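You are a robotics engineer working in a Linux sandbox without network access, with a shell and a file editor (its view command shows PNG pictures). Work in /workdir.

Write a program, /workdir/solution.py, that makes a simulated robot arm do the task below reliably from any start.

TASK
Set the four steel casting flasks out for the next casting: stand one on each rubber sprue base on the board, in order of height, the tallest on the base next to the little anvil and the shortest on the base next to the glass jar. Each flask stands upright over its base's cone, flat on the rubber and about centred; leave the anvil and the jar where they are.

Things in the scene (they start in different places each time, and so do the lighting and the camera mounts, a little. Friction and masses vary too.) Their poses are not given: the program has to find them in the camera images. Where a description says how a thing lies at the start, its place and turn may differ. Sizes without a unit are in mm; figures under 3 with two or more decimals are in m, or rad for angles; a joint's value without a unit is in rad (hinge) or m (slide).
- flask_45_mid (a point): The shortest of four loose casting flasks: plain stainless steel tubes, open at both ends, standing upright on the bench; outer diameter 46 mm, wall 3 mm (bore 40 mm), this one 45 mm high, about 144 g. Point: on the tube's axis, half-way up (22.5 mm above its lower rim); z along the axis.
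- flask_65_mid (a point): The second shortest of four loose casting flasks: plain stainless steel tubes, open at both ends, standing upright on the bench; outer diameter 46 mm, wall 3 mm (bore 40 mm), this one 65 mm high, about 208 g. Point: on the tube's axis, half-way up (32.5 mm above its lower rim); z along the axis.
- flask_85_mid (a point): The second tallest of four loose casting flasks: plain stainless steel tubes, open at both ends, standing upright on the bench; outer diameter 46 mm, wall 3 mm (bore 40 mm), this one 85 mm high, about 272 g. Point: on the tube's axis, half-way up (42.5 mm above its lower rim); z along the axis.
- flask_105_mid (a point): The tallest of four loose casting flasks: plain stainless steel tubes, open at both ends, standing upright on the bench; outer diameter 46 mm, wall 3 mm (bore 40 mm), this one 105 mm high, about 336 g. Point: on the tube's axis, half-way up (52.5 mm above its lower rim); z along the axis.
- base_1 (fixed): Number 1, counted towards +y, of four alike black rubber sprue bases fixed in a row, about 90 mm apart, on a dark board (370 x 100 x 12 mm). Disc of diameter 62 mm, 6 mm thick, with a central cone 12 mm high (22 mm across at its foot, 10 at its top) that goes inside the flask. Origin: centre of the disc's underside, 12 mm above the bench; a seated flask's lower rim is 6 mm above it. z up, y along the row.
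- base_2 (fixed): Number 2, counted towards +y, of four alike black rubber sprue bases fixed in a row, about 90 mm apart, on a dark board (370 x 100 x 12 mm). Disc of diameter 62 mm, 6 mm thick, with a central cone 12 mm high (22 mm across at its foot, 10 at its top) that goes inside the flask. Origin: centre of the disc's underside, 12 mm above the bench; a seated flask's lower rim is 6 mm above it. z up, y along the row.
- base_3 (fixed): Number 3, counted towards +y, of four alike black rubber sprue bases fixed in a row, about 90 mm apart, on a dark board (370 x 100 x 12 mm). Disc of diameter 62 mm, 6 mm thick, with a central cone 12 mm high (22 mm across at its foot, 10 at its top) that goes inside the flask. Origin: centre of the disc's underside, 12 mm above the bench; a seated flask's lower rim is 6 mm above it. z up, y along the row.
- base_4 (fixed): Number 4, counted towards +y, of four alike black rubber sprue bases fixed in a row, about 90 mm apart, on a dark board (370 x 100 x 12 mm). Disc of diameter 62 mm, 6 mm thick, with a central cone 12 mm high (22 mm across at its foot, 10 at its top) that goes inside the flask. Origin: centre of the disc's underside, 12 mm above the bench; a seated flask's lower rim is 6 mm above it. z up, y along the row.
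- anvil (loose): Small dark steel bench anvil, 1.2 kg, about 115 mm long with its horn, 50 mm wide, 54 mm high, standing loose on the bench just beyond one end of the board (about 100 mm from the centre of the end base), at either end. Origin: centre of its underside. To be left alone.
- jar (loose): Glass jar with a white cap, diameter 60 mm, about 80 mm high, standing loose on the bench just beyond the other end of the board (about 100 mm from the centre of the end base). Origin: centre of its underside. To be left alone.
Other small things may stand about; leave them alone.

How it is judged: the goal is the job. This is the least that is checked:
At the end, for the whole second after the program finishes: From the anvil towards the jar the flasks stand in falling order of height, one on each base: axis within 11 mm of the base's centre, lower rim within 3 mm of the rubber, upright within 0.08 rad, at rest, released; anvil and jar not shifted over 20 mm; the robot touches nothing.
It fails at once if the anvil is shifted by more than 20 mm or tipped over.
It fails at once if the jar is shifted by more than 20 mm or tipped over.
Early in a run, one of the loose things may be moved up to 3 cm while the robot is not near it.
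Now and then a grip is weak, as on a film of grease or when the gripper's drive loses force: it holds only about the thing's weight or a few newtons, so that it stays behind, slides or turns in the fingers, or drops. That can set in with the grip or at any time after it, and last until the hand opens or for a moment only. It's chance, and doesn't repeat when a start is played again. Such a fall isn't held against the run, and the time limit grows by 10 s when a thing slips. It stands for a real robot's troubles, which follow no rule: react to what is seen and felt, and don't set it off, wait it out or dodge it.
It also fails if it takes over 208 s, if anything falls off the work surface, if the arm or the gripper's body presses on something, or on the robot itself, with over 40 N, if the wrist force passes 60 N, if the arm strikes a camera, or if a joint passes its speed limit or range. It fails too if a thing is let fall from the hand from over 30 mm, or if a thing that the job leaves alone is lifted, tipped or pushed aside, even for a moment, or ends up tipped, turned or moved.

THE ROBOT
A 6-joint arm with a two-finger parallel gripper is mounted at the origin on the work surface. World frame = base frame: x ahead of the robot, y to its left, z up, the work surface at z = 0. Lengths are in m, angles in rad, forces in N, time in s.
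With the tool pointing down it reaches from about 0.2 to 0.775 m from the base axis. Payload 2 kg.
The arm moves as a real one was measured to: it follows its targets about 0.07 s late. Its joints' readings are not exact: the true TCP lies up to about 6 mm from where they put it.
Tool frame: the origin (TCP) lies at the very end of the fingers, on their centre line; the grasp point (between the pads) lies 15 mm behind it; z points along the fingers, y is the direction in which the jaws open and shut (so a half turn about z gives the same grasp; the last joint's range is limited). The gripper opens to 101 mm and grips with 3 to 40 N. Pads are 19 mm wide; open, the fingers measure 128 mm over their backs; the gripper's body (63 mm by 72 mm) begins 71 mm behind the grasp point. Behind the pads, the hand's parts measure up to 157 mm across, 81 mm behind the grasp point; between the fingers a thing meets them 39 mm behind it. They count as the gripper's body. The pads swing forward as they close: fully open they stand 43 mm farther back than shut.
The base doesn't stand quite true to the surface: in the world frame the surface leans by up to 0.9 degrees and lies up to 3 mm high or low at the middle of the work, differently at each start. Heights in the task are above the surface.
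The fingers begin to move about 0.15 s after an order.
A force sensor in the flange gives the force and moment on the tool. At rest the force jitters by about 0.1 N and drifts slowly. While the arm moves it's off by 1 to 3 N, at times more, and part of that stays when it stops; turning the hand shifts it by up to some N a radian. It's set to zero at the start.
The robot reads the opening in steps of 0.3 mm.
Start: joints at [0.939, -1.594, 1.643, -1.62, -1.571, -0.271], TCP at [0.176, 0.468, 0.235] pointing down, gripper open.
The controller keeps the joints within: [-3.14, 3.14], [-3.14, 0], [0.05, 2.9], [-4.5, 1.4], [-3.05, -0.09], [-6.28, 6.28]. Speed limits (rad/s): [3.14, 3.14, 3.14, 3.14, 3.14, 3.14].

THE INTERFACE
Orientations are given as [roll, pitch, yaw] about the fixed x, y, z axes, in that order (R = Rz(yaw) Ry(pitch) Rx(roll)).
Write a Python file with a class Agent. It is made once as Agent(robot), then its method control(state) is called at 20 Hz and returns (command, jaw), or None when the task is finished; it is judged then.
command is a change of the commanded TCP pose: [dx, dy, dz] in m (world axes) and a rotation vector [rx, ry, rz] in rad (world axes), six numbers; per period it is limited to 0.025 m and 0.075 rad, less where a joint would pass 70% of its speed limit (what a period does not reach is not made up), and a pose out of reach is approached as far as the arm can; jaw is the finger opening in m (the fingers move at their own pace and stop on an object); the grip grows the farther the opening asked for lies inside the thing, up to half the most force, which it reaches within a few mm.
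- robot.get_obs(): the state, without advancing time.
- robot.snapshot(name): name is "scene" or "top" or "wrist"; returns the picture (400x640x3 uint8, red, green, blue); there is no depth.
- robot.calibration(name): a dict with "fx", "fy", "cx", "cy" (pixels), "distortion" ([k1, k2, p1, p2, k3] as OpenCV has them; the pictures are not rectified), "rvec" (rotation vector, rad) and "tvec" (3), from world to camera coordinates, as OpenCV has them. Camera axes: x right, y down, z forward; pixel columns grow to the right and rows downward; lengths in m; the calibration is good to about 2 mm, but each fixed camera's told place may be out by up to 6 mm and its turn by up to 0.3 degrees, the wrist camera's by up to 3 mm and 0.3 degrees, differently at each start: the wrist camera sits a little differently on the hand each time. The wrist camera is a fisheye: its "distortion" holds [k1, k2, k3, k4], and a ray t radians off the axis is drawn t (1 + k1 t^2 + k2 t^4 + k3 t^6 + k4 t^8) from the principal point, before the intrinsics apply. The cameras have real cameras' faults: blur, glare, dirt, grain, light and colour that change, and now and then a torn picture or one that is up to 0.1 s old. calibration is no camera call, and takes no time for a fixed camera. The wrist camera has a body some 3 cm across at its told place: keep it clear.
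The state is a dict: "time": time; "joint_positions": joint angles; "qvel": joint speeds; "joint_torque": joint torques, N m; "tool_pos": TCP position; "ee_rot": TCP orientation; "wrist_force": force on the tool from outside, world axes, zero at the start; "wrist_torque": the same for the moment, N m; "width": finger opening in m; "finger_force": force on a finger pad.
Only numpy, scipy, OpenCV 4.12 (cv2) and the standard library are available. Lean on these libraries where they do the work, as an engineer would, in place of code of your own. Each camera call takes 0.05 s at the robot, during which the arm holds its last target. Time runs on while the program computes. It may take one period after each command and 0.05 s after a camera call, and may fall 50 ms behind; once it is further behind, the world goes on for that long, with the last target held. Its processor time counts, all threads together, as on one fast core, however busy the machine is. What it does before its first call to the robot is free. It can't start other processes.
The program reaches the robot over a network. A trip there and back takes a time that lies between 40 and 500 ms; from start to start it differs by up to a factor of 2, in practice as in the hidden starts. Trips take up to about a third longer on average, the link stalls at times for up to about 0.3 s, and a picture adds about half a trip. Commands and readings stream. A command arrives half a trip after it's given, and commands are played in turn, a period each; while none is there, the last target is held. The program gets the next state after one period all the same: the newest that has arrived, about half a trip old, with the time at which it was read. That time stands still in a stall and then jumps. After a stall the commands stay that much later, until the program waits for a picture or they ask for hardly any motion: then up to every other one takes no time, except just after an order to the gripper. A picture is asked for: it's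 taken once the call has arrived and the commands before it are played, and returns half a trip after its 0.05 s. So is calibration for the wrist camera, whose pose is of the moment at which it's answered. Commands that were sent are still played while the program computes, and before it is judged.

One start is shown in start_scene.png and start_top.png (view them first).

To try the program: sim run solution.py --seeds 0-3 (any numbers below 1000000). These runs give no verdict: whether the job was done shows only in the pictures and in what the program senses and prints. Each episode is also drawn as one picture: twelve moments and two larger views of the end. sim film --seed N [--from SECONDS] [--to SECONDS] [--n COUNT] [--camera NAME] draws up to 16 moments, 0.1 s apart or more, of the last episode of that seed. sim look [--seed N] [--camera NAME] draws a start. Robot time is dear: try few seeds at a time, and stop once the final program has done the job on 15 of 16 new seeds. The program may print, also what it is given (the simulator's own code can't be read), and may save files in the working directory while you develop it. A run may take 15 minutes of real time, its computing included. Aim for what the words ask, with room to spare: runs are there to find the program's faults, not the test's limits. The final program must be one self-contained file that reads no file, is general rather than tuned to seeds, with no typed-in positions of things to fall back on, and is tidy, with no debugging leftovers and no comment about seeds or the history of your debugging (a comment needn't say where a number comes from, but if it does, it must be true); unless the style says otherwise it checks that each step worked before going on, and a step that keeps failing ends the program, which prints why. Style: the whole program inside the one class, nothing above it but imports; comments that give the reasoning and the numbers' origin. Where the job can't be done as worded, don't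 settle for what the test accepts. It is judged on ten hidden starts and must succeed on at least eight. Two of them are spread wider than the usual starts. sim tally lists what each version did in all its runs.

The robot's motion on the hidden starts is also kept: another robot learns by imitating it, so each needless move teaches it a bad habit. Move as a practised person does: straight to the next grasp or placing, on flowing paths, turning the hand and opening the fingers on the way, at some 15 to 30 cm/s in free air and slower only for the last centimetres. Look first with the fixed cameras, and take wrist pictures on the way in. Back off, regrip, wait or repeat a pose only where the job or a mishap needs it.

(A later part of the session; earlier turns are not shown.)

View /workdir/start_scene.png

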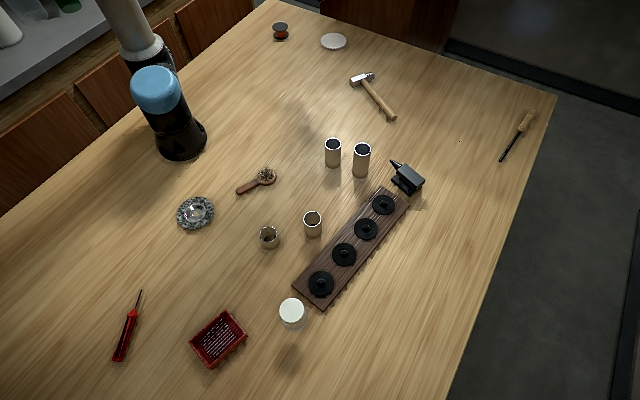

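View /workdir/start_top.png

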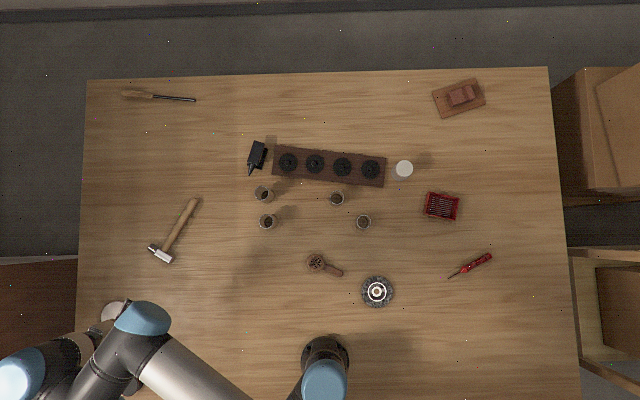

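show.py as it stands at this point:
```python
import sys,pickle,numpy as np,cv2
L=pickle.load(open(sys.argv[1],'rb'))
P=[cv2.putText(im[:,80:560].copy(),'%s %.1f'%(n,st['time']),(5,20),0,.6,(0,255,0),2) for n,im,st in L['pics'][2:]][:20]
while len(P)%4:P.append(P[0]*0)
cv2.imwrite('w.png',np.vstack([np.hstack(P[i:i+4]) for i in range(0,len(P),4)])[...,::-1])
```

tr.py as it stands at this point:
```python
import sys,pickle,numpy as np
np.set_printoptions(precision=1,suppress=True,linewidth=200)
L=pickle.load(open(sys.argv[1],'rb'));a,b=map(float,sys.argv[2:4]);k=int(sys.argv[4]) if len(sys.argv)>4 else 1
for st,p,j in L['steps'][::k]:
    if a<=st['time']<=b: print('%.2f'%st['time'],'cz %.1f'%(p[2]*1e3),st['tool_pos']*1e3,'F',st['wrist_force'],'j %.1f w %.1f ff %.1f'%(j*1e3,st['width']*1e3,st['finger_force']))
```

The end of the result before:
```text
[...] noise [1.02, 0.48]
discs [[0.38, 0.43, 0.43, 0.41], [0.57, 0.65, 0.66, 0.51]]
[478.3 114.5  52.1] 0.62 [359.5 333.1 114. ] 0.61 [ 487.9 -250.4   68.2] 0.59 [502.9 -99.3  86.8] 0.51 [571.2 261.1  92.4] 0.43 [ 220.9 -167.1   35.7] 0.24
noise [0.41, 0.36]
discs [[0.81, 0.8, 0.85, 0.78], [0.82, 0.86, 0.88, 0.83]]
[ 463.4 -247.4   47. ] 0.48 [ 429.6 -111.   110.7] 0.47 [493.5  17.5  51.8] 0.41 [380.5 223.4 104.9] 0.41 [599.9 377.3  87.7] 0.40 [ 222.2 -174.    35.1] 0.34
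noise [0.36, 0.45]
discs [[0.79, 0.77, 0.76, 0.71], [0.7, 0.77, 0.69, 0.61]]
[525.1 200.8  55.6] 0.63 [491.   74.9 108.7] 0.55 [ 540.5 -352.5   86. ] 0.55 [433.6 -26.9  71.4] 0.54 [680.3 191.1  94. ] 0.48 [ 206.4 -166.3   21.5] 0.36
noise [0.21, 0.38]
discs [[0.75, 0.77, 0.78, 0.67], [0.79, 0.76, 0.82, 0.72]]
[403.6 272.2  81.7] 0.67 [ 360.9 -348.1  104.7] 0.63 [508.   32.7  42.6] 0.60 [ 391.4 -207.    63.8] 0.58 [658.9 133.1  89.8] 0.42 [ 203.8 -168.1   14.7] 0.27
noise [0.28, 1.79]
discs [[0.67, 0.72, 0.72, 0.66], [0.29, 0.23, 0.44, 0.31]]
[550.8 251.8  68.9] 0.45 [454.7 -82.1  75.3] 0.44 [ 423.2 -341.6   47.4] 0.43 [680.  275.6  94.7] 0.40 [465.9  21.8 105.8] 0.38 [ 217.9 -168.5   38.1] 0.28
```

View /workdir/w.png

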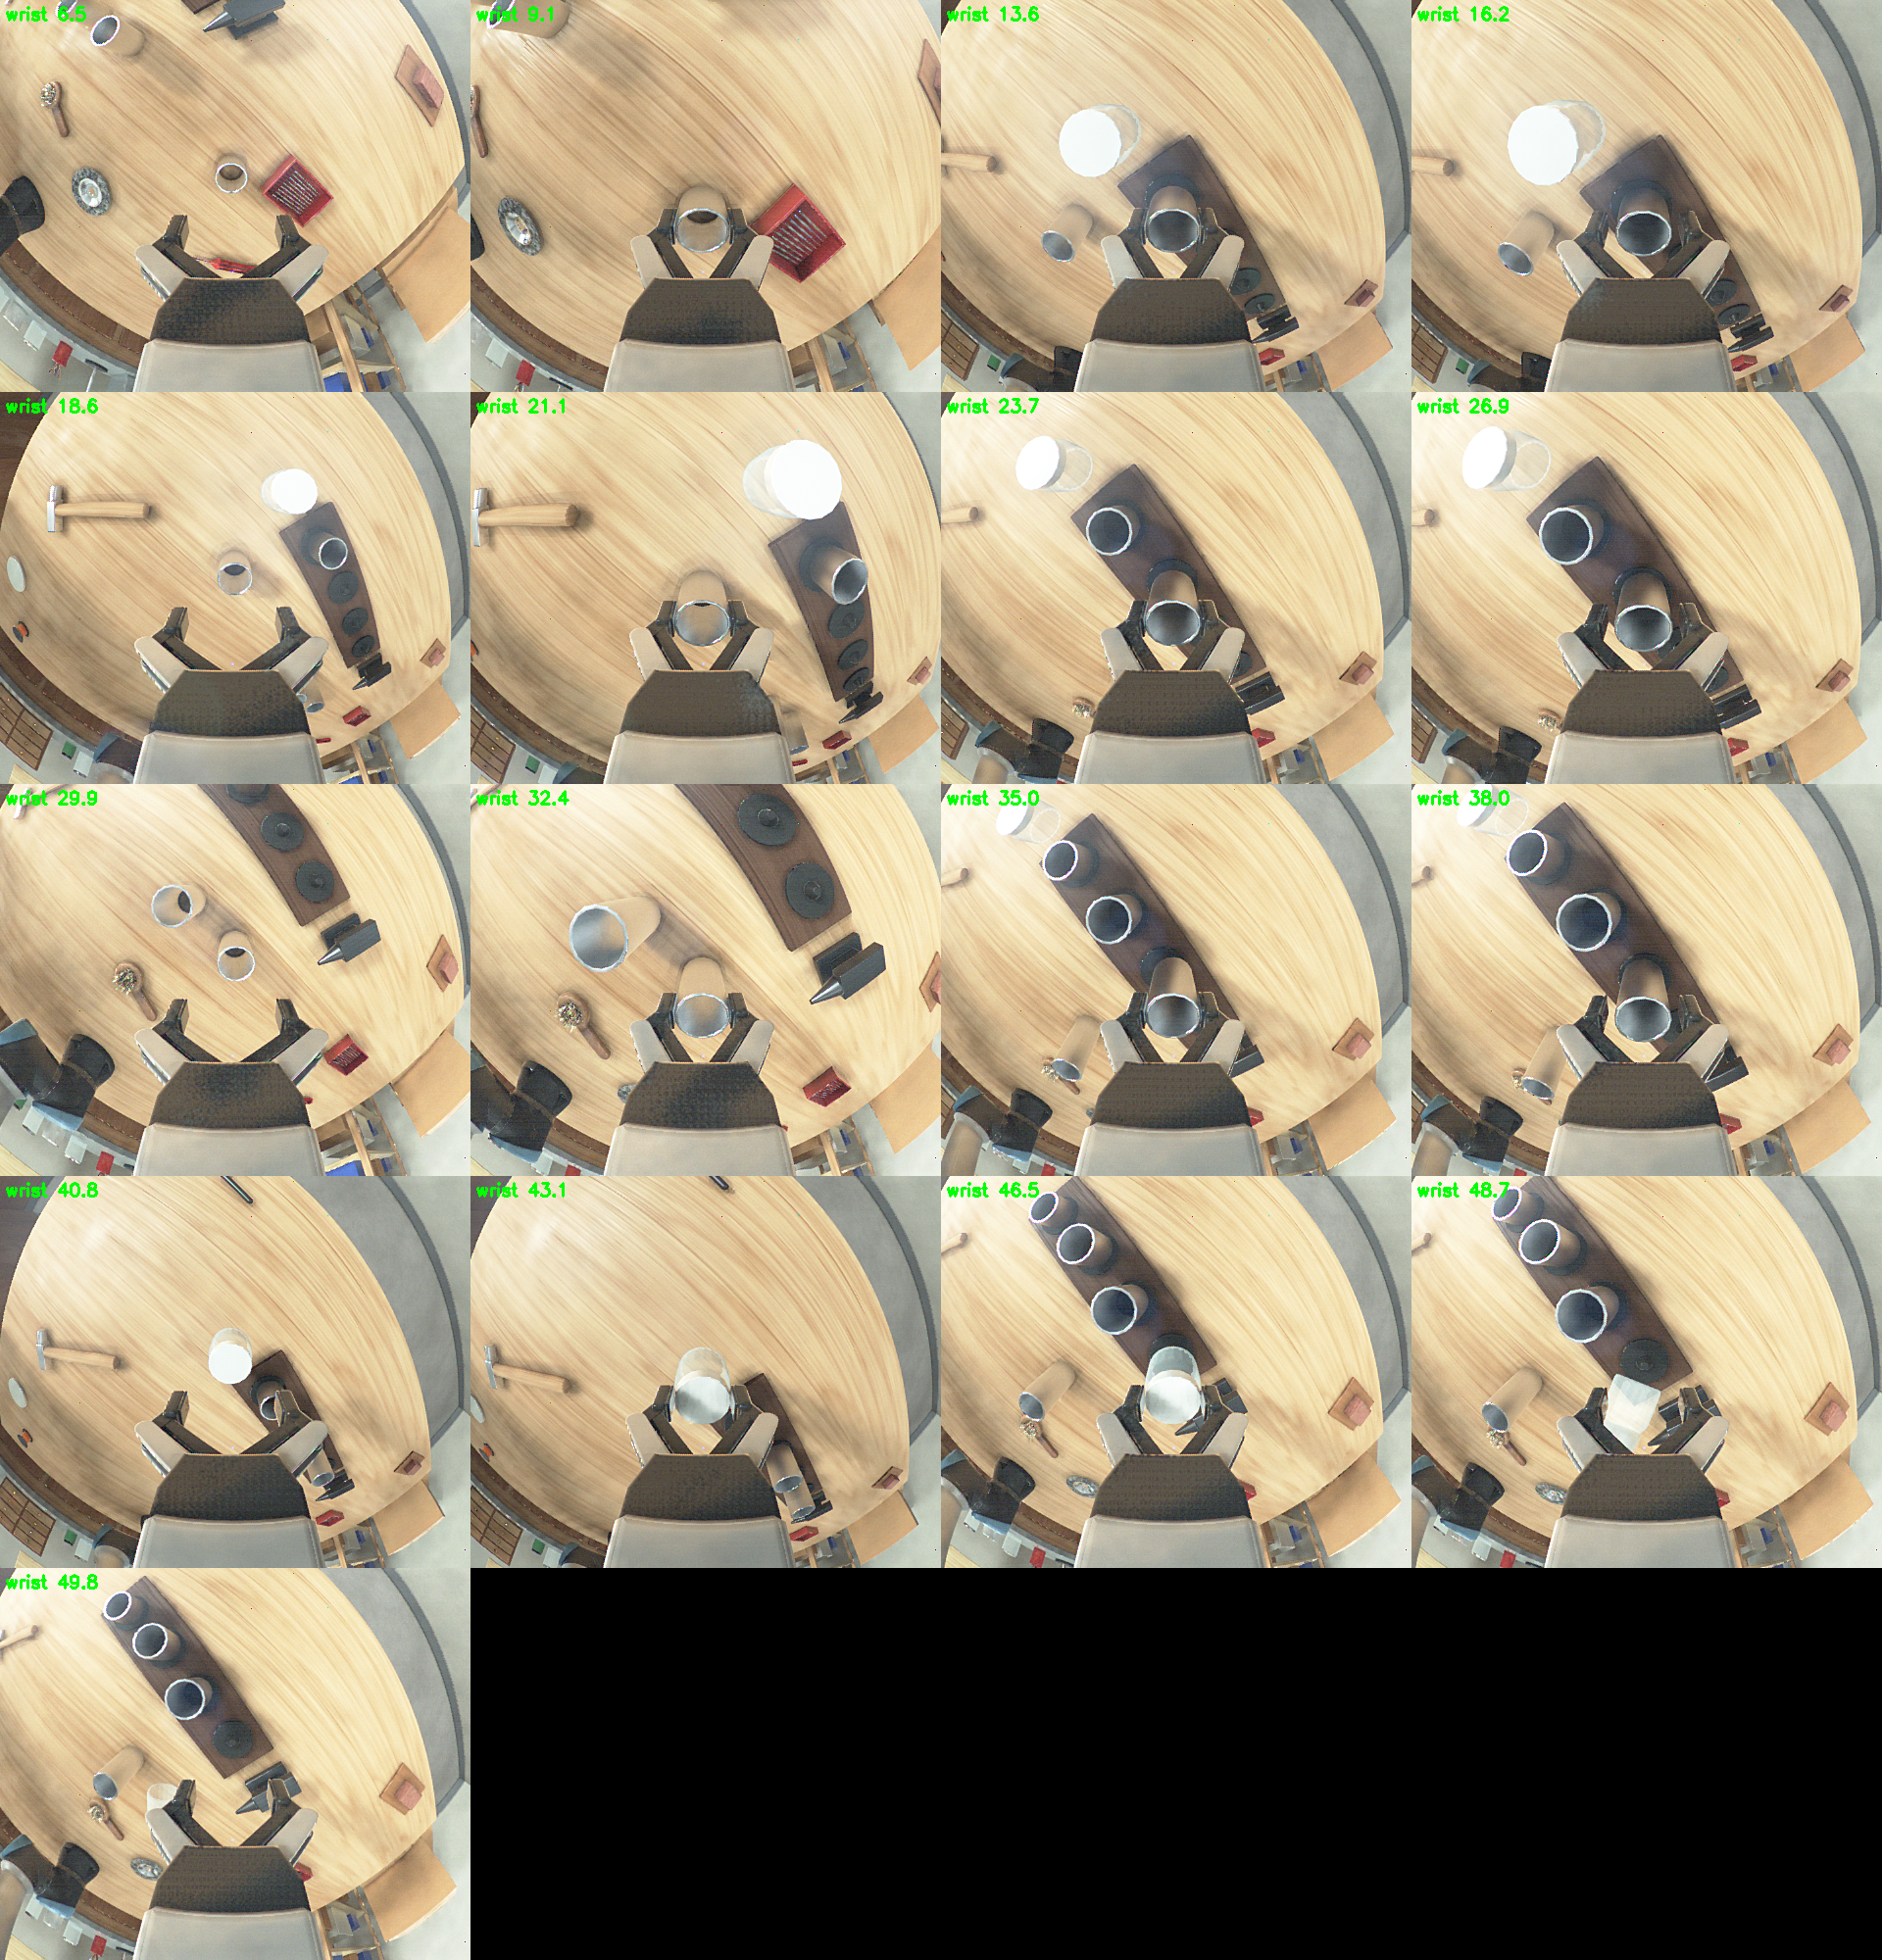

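```bash
cd /workdir; python3 show.py data/r_215520572.pkl; python3 tr.py data/r_215520572.pkl 17.5 23 2;  python3 tr.py data/r_215520572.pkl 29.5 35 2
```

View /workdir/w.png

```text
17.56 cz 29.0 [441.5  85.2  40.7] F [-0.2  3.   0.2] j 36.0 w 75.9 ff 0.0
17.68 cz 29.0 [441.2  85.2  30.1] F [ 1.   2.2 -0.1] j 36.0 w 75.9 ff 0.0
17.78 cz 29.0 [441.4  85.2  28.9] F [0.4 2.2 0.2] j 36.0 w 75.9 ff 0.0
17.88 cz 29.0 [441.6  85.2  29. ] F [0.2 2.2 0.1] j 36.0 w 75.0 ff 0.0
17.97 cz 29.0 [441.6  85.1  29. ] F [0.2 2.2 0.3] j 36.0 w 63.5 ff 0.0
18.07 cz 29.0 [441.6  85.2  29. ] F [0.2 2.3 0.2] j 36.0 w 49.8 ff 0.0
18.18 cz 29.0 [441.8  85.1  29.2] F [-0.2  2.   3.9] j 36.0 w 44.3 ff 18.6
18.28 cz 29.0 [441.8  85.1  29.2] F [0.1 2.1 3.5] j 36.0 w 44.3 ff 18.6
18.38 cz 29.2 [441.7  85.1  29.1] F [1.  1.9 1.4] j 36.0 w 44.3 ff 17.8
19.02 cz 34.2 [441.7  85.1  29.1] F [0.9 2.  1.5] j 36.0 w 44.7 ff 15.4
19.12 cz 48.4 [441.7  85.1  29.1] F [0.7 1.8 1.4] j 36.0 w 44.7 ff 15.4
19.21 cz 71.3 [441.7  85.1  29.1] F [0.9 1.8 1.5] j 36.0 w 44.7 ff 15.4
19.31 cz 98.4 [441.6  85.1  29.2] F [ 0.9  1.8 -0.8] j 36.0 w 44.7 ff 15.3
19.42 cz 124.1 [441.3  85.2  32.3] F [-0.2  1.7 -2.7] j 36.0 w 44.7 ff 13.6
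19.52 cz 143.0 [441.2  85.2  41.8] F [ 0.5  2.3 -3.1] j 36.0 w 44.3 ff 15.2
19.62 cz 152.3 [441.2  85.2  62.3] F [-0.3  2.6 -0.2] j 36.0 w 40.5 ff 0.0
19.72 cz 154.0 [441.6  85.2  86.2] F [-1.2  1.7 -0.9] j 36.0 w 36.0 ff 0.0
19.82 cz 154.0 [441.8  85.1 113.1] F [-0.6  2.8  0.2] j 36.0 w 36.0 ff 0.0
19.93 cz 154.0 [443.3  84.6 136.9] F [-0.3  3.1  0.5] j 36.0 w 36.0 ff 0.0
20.02 cz 154.0 [448.7  82.3 149.2] F [-0.2  1.8 -0.2] j 36.0 w 36.0 ff 0.0
20.12 cz 154.0 [461.3  76.9 154. ] F [-1.5  3.1  0.6] j 36.0 w 36.0 ff 0.0
20.22 cz 154.0 [481.6  68.2 154.4] F [0.3 3.4 0.8] j 36.0 w 36.0 ff 0.0
20.32 cz 154.0 [511.3  55.4 154.3] F [-0.3  2.1  0. ] j 36.0 w 36.0 ff 0.0
20.40 cz 154.0 [535.3  45.  154.3] F [ 0.7  2.2 -0. ] j 36.0 w 36.0 ff 0.0
20.51 cz 152.5 [572.1  29.2 154.3] F [-0.6  2.   0.7] j 36.0 w 36.0 ff 0.0
20.62 cz 143.0 [608.   13.7 154.1] F [-0.1  1.8  0.7] j 36.0 w 36.0 ff 0.0
20.71 cz 124.9 [634.8   2.1 154. ] F [-0.6  0.9  0.7] j 36.0 w 36.0 ff 0.0
20.82 cz 103.1 [659.7  -8.7 153.8] F [-0.4  1.2  0.7] j 36.0 w 36.0 ff 0.0
20.92 cz 84.9 [674.8 -15.2 153.3] F [-1.1  1.7 -0.2] j 36.0 w 36.0 ff 0.0
21.02 cz 75.5 [682.9 -18.6 147.1] F [-0.9  2.1  1.4] j 36.0 w 36.0 ff 0.0
21.12 cz 74.0 [684.6 -19.3 133.6] F [-0.3  2.   1. ] j 36.0 w 36.0 ff 0.0
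21.22 cz 74.0 [684.6 -19.2 112.9] F [-0.   2.   0.2] j 36.0 w 36.0 ff 0.0
21.88 cz 71.1 [684.4 -19.2  74. ] F [-0.4  2.7  1. ] j 35.0 w 36.0 ff 0.0
21.98 cz 61.5 [684.4 -19.2  74. ] F [-0.4  2.7  1.1] j 35.0 w 36.0 ff 0.0
22.05 cz 55.3 [684.4 -19.2  74. ] F [-0.4  2.6  1.2] j 35.0 w 36.0 ff 0.0
22.18 cz 54.4 [684.4 -19.2  74. ] F [-0.4  2.6  1.1] j 35.0 w 36.0 ff 0.0
22.26 cz 53.2 [685.  -19.1  72.8] F [0.4 3.3 1.2] j 35.0 w 36.0 ff 0.0
22.37 cz 52.0 [687.7 -18.9  65.4] F [1.4 2.6 0.7] j 35.0 w 35.1 ff 0.0
22.47 cz 50.8 [689.9 -18.6  57.3] F [-0.6  2.3 -0.4] j 35.0 w 35.1 ff 0.0
22.56 cz 49.6 [690.7 -18.6  54.8] F [-0.3  2.1  0. ] j 35.0 w 35.1 ff 0.0
22.68 cz 48.4 [690.9 -18.6  53.7] F [-0.   1.9  0.2] j 35.0 w 35.1 ff 0.0
22.77 cz 47.2 [690.9 -18.6  52.6] F [-0.5  2.3  0.6] j 35.0 w 35.1 ff 0.0
22.87 cz 46.0 [690.9 -18.6  51.4] F [-0.1  1.8  0.3] j 35.0 w 35.1 ff 0.0
22.96 cz 44.8 [690.9 -18.6  50.3] F [0.6 1.8 0.1] j 35.0 w 35.1 ff 0.0
29.55 cz 50.0 [ 403.  -164.2  108.5] F [ 0.2  1.4 -0.2] j 76.0 w 75.9 ff 0.0
29.63 cz 49.0 [ 404.  -164.4   96.6] F [ 0.2  2.3 -0. ] j 76.0 w 75.9 ff 0.0
29.76 cz 49.0 [ 404.6 -164.5   78.8] F [0.1 1.  1.3] j 36.0 w 75.9 ff 0.0
29.83 cz 49.0 [ 404.6 -164.5   66.8] F [0.6 1.7 0.3] j 36.0 w 75.9 ff 0.0
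29.96 cz 49.0 [ 404.3 -164.2   51.9] F [ 0.2  1.7 -0.5] j 36.0 w 75.9 ff 0.0
30.05 cz 49.0 [ 404.3 -164.3   49. ] F [ 0.   2.2 -0. ] j 36.0 w 75.9 ff 0.0
30.15 cz 49.0 [ 404.5 -164.4   48.9] F [-0.2  2.6  0.4] j 36.0 w 75.9 ff 0.0
30.25 cz 49.0 [ 404.5 -164.4   49. ] F [-0.   2.5 -0.1] j 36.0 w 67.9 ff 0.0
30.34 cz 49.0 [ 404.5 -164.4   49. ] F [-0.1  2.5 -0. ] j 36.0 w 56.1 ff 0.0
30.44 cz 49.0 [ 404.7 -164.6   49.2] F [-1.   4.3  6.1] j 36.0 w 46.3 ff 18.0
30.56 cz 49.0 [ 404.7 -164.6   49.3] F [-0.4  3.1  4.9] j 36.0 w 46.3 ff 18.1
30.66 cz 49.0 [ 404.5 -164.4   49.1] F [-0.2  3.6 -0.2] j 36.0 w 44.7 ff 6.6
31.28 cz 50.7 [ 404.5 -164.4   49. ] F [ 0.3  3.1 -0. ] j 36.0 w 44.7 ff 4.6
31.40 cz 60.1 [ 404.5 -164.4   49. ] F [ 0.2  3.2 -0.1] j 36.0 w 44.7 ff 4.6
31.49 cz 79.0 [ 404.5 -164.4   49. ] F [ 0.4  3.2 -0.1] j 36.0 w 44.7 ff 4.6
31.59 cz 104.7 [ 404.5 -164.4   49. ] F [ 0.3  3.1 -0.3] j 36.0 w 44.7 ff 4.6
31.69 cz 131.8 [ 404.4 -164.4   49.8] F [ 0.3  2.5 -0.9] j 36.0 w 44.7 ff 4.7
31.78 cz 154.6 [ 404.3 -164.3   54.4] F [-0.2  2.1 -2.3] j 36.0 w 44.7 ff 4.6
31.88 cz 168.9 [ 404.2 -164.2   66.7] F [ 0.5  1.4 -2.4] j 36.0 w 44.7 ff 4.6
31.99 cz 173.8 [ 404.4 -164.4   92.8] F [ 0.7  1.  -1.1] j 36.0 w 36.7 ff 0.0
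32.10 cz 174.0 [ 404.6 -164.5  122.1] F [-0.2  1.  -0.7] j 36.0 w 36.0 ff 0.0
32.18 cz 174.0 [ 404.9 -164.6  143.2] F [ 0.   2.6 -0.2] j 36.0 w 36.0 ff 0.0
32.30 cz 174.0 [ 408.7 -163.8  164.6] F [-0.5  2.   0.1] j 36.0 w 36.0 ff 0.0
32.40 cz 174.0 [ 418.8 -161.4  172.9] F [-1.2  2.   0.6] j 36.0 w 36.0 ff 0.0
32.48 cz 174.0 [ 433.4 -158.   174.3] F [-1.5  1.9 -0.6] j 36.0 w 36.0 ff 0.0
32.60 cz 174.0 [ 463.1 -151.1  174.3] F [-3.   1.3  1. ] j 36.0 w 36.0 ff 0.0
32.70 cz 174.0 [ 495.3 -143.6  174.3] F [-0.1  1.6  1.2] j 36.0 w 36.0 ff 0.0
32.80 cz 173.8 [ 531.  -135.3  174.3] F [-0.8  2.9  0.9] j 36.0 w 36.0 ff 0.0
32.88 cz 168.7 [ 561.  -128.3  174.2] F [-0.7  1.6  0.3] j 36.0 w 36.0 ff 0.0
33.00 cz 154.3 [ 599.7 -119.3  174.1] F [0.2 1.7 0. ] j 36.0 w 36.0 ff 0.0
33.10 cz 133.4 [ 626.6 -112.9  173.9] F [-0.4  2.   0.8] j 36.0 w 36.0 ff 0.0
33.19 cz 112.6 [ 644.6 -108.7  173.8] F [-0.3  2.6 -0.2] j 36.0 w 36.0 ff 0.0
33.30 cz 98.7 [ 657.  -105.9  171. ] F [0.9 1.9 1.8] j 36.0 w 36.0 ff 0.0
33.39 cz 94.1 [ 661.  -105.   161.5] F [0.4 1.4 0.4] j 36.0 w 36.0 ff 0.0
33.49 cz 94.0 [ 661.6 -104.9  143. ] F [-1.2  2.8  0.9] j 36.0 w 36.0 ff 0.0
33.60 cz 93.5 [ 661.4 -104.8  119.8] F [-0.8  2.1 -0.6] j 34.5 w 36.0 ff 0.0
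34.23 cz 86.5 [ 661.4 -104.8   94. ] F [0.2 2.1 0.7] j 34.5 w 36.0 ff 0.0
34.32 cz 77.2 [ 661.4 -104.8   94. ] F [0.3 2.3 0.7] j 34.5 w 36.0 ff 0.0
34.44 cz 75.0 [ 661.4 -104.8   94. ] F [0.3 2.  0.6] j 34.5 w 36.0 ff 0.0
34.55 cz 73.8 [ 661.6 -104.8   93.6] F [-0.2  2.   1.3] j 34.5 w 36.0 ff 0.0
34.64 cz 72.6 [ 662.7 -104.8   90.1] F [-0.5  1.7  1.5] j 34.5 w 34.8 ff 0.0
34.74 cz 71.4 [ 665.1 -104.7   81.2] F [-0.1  1.9 -0.4] j 34.5 w 34.5 ff 0.0
34.84 cz 70.2 [ 666.4 -104.5   75.3] F [-0.5  2.1 -1.1] j 34.5 w 34.5 ff 0.0
34.93 cz 69.0 [ 666.7 -104.6   74.3] F [-0.1  1.8  0.3] j 34.5 w 34.5 ff 0.0
```

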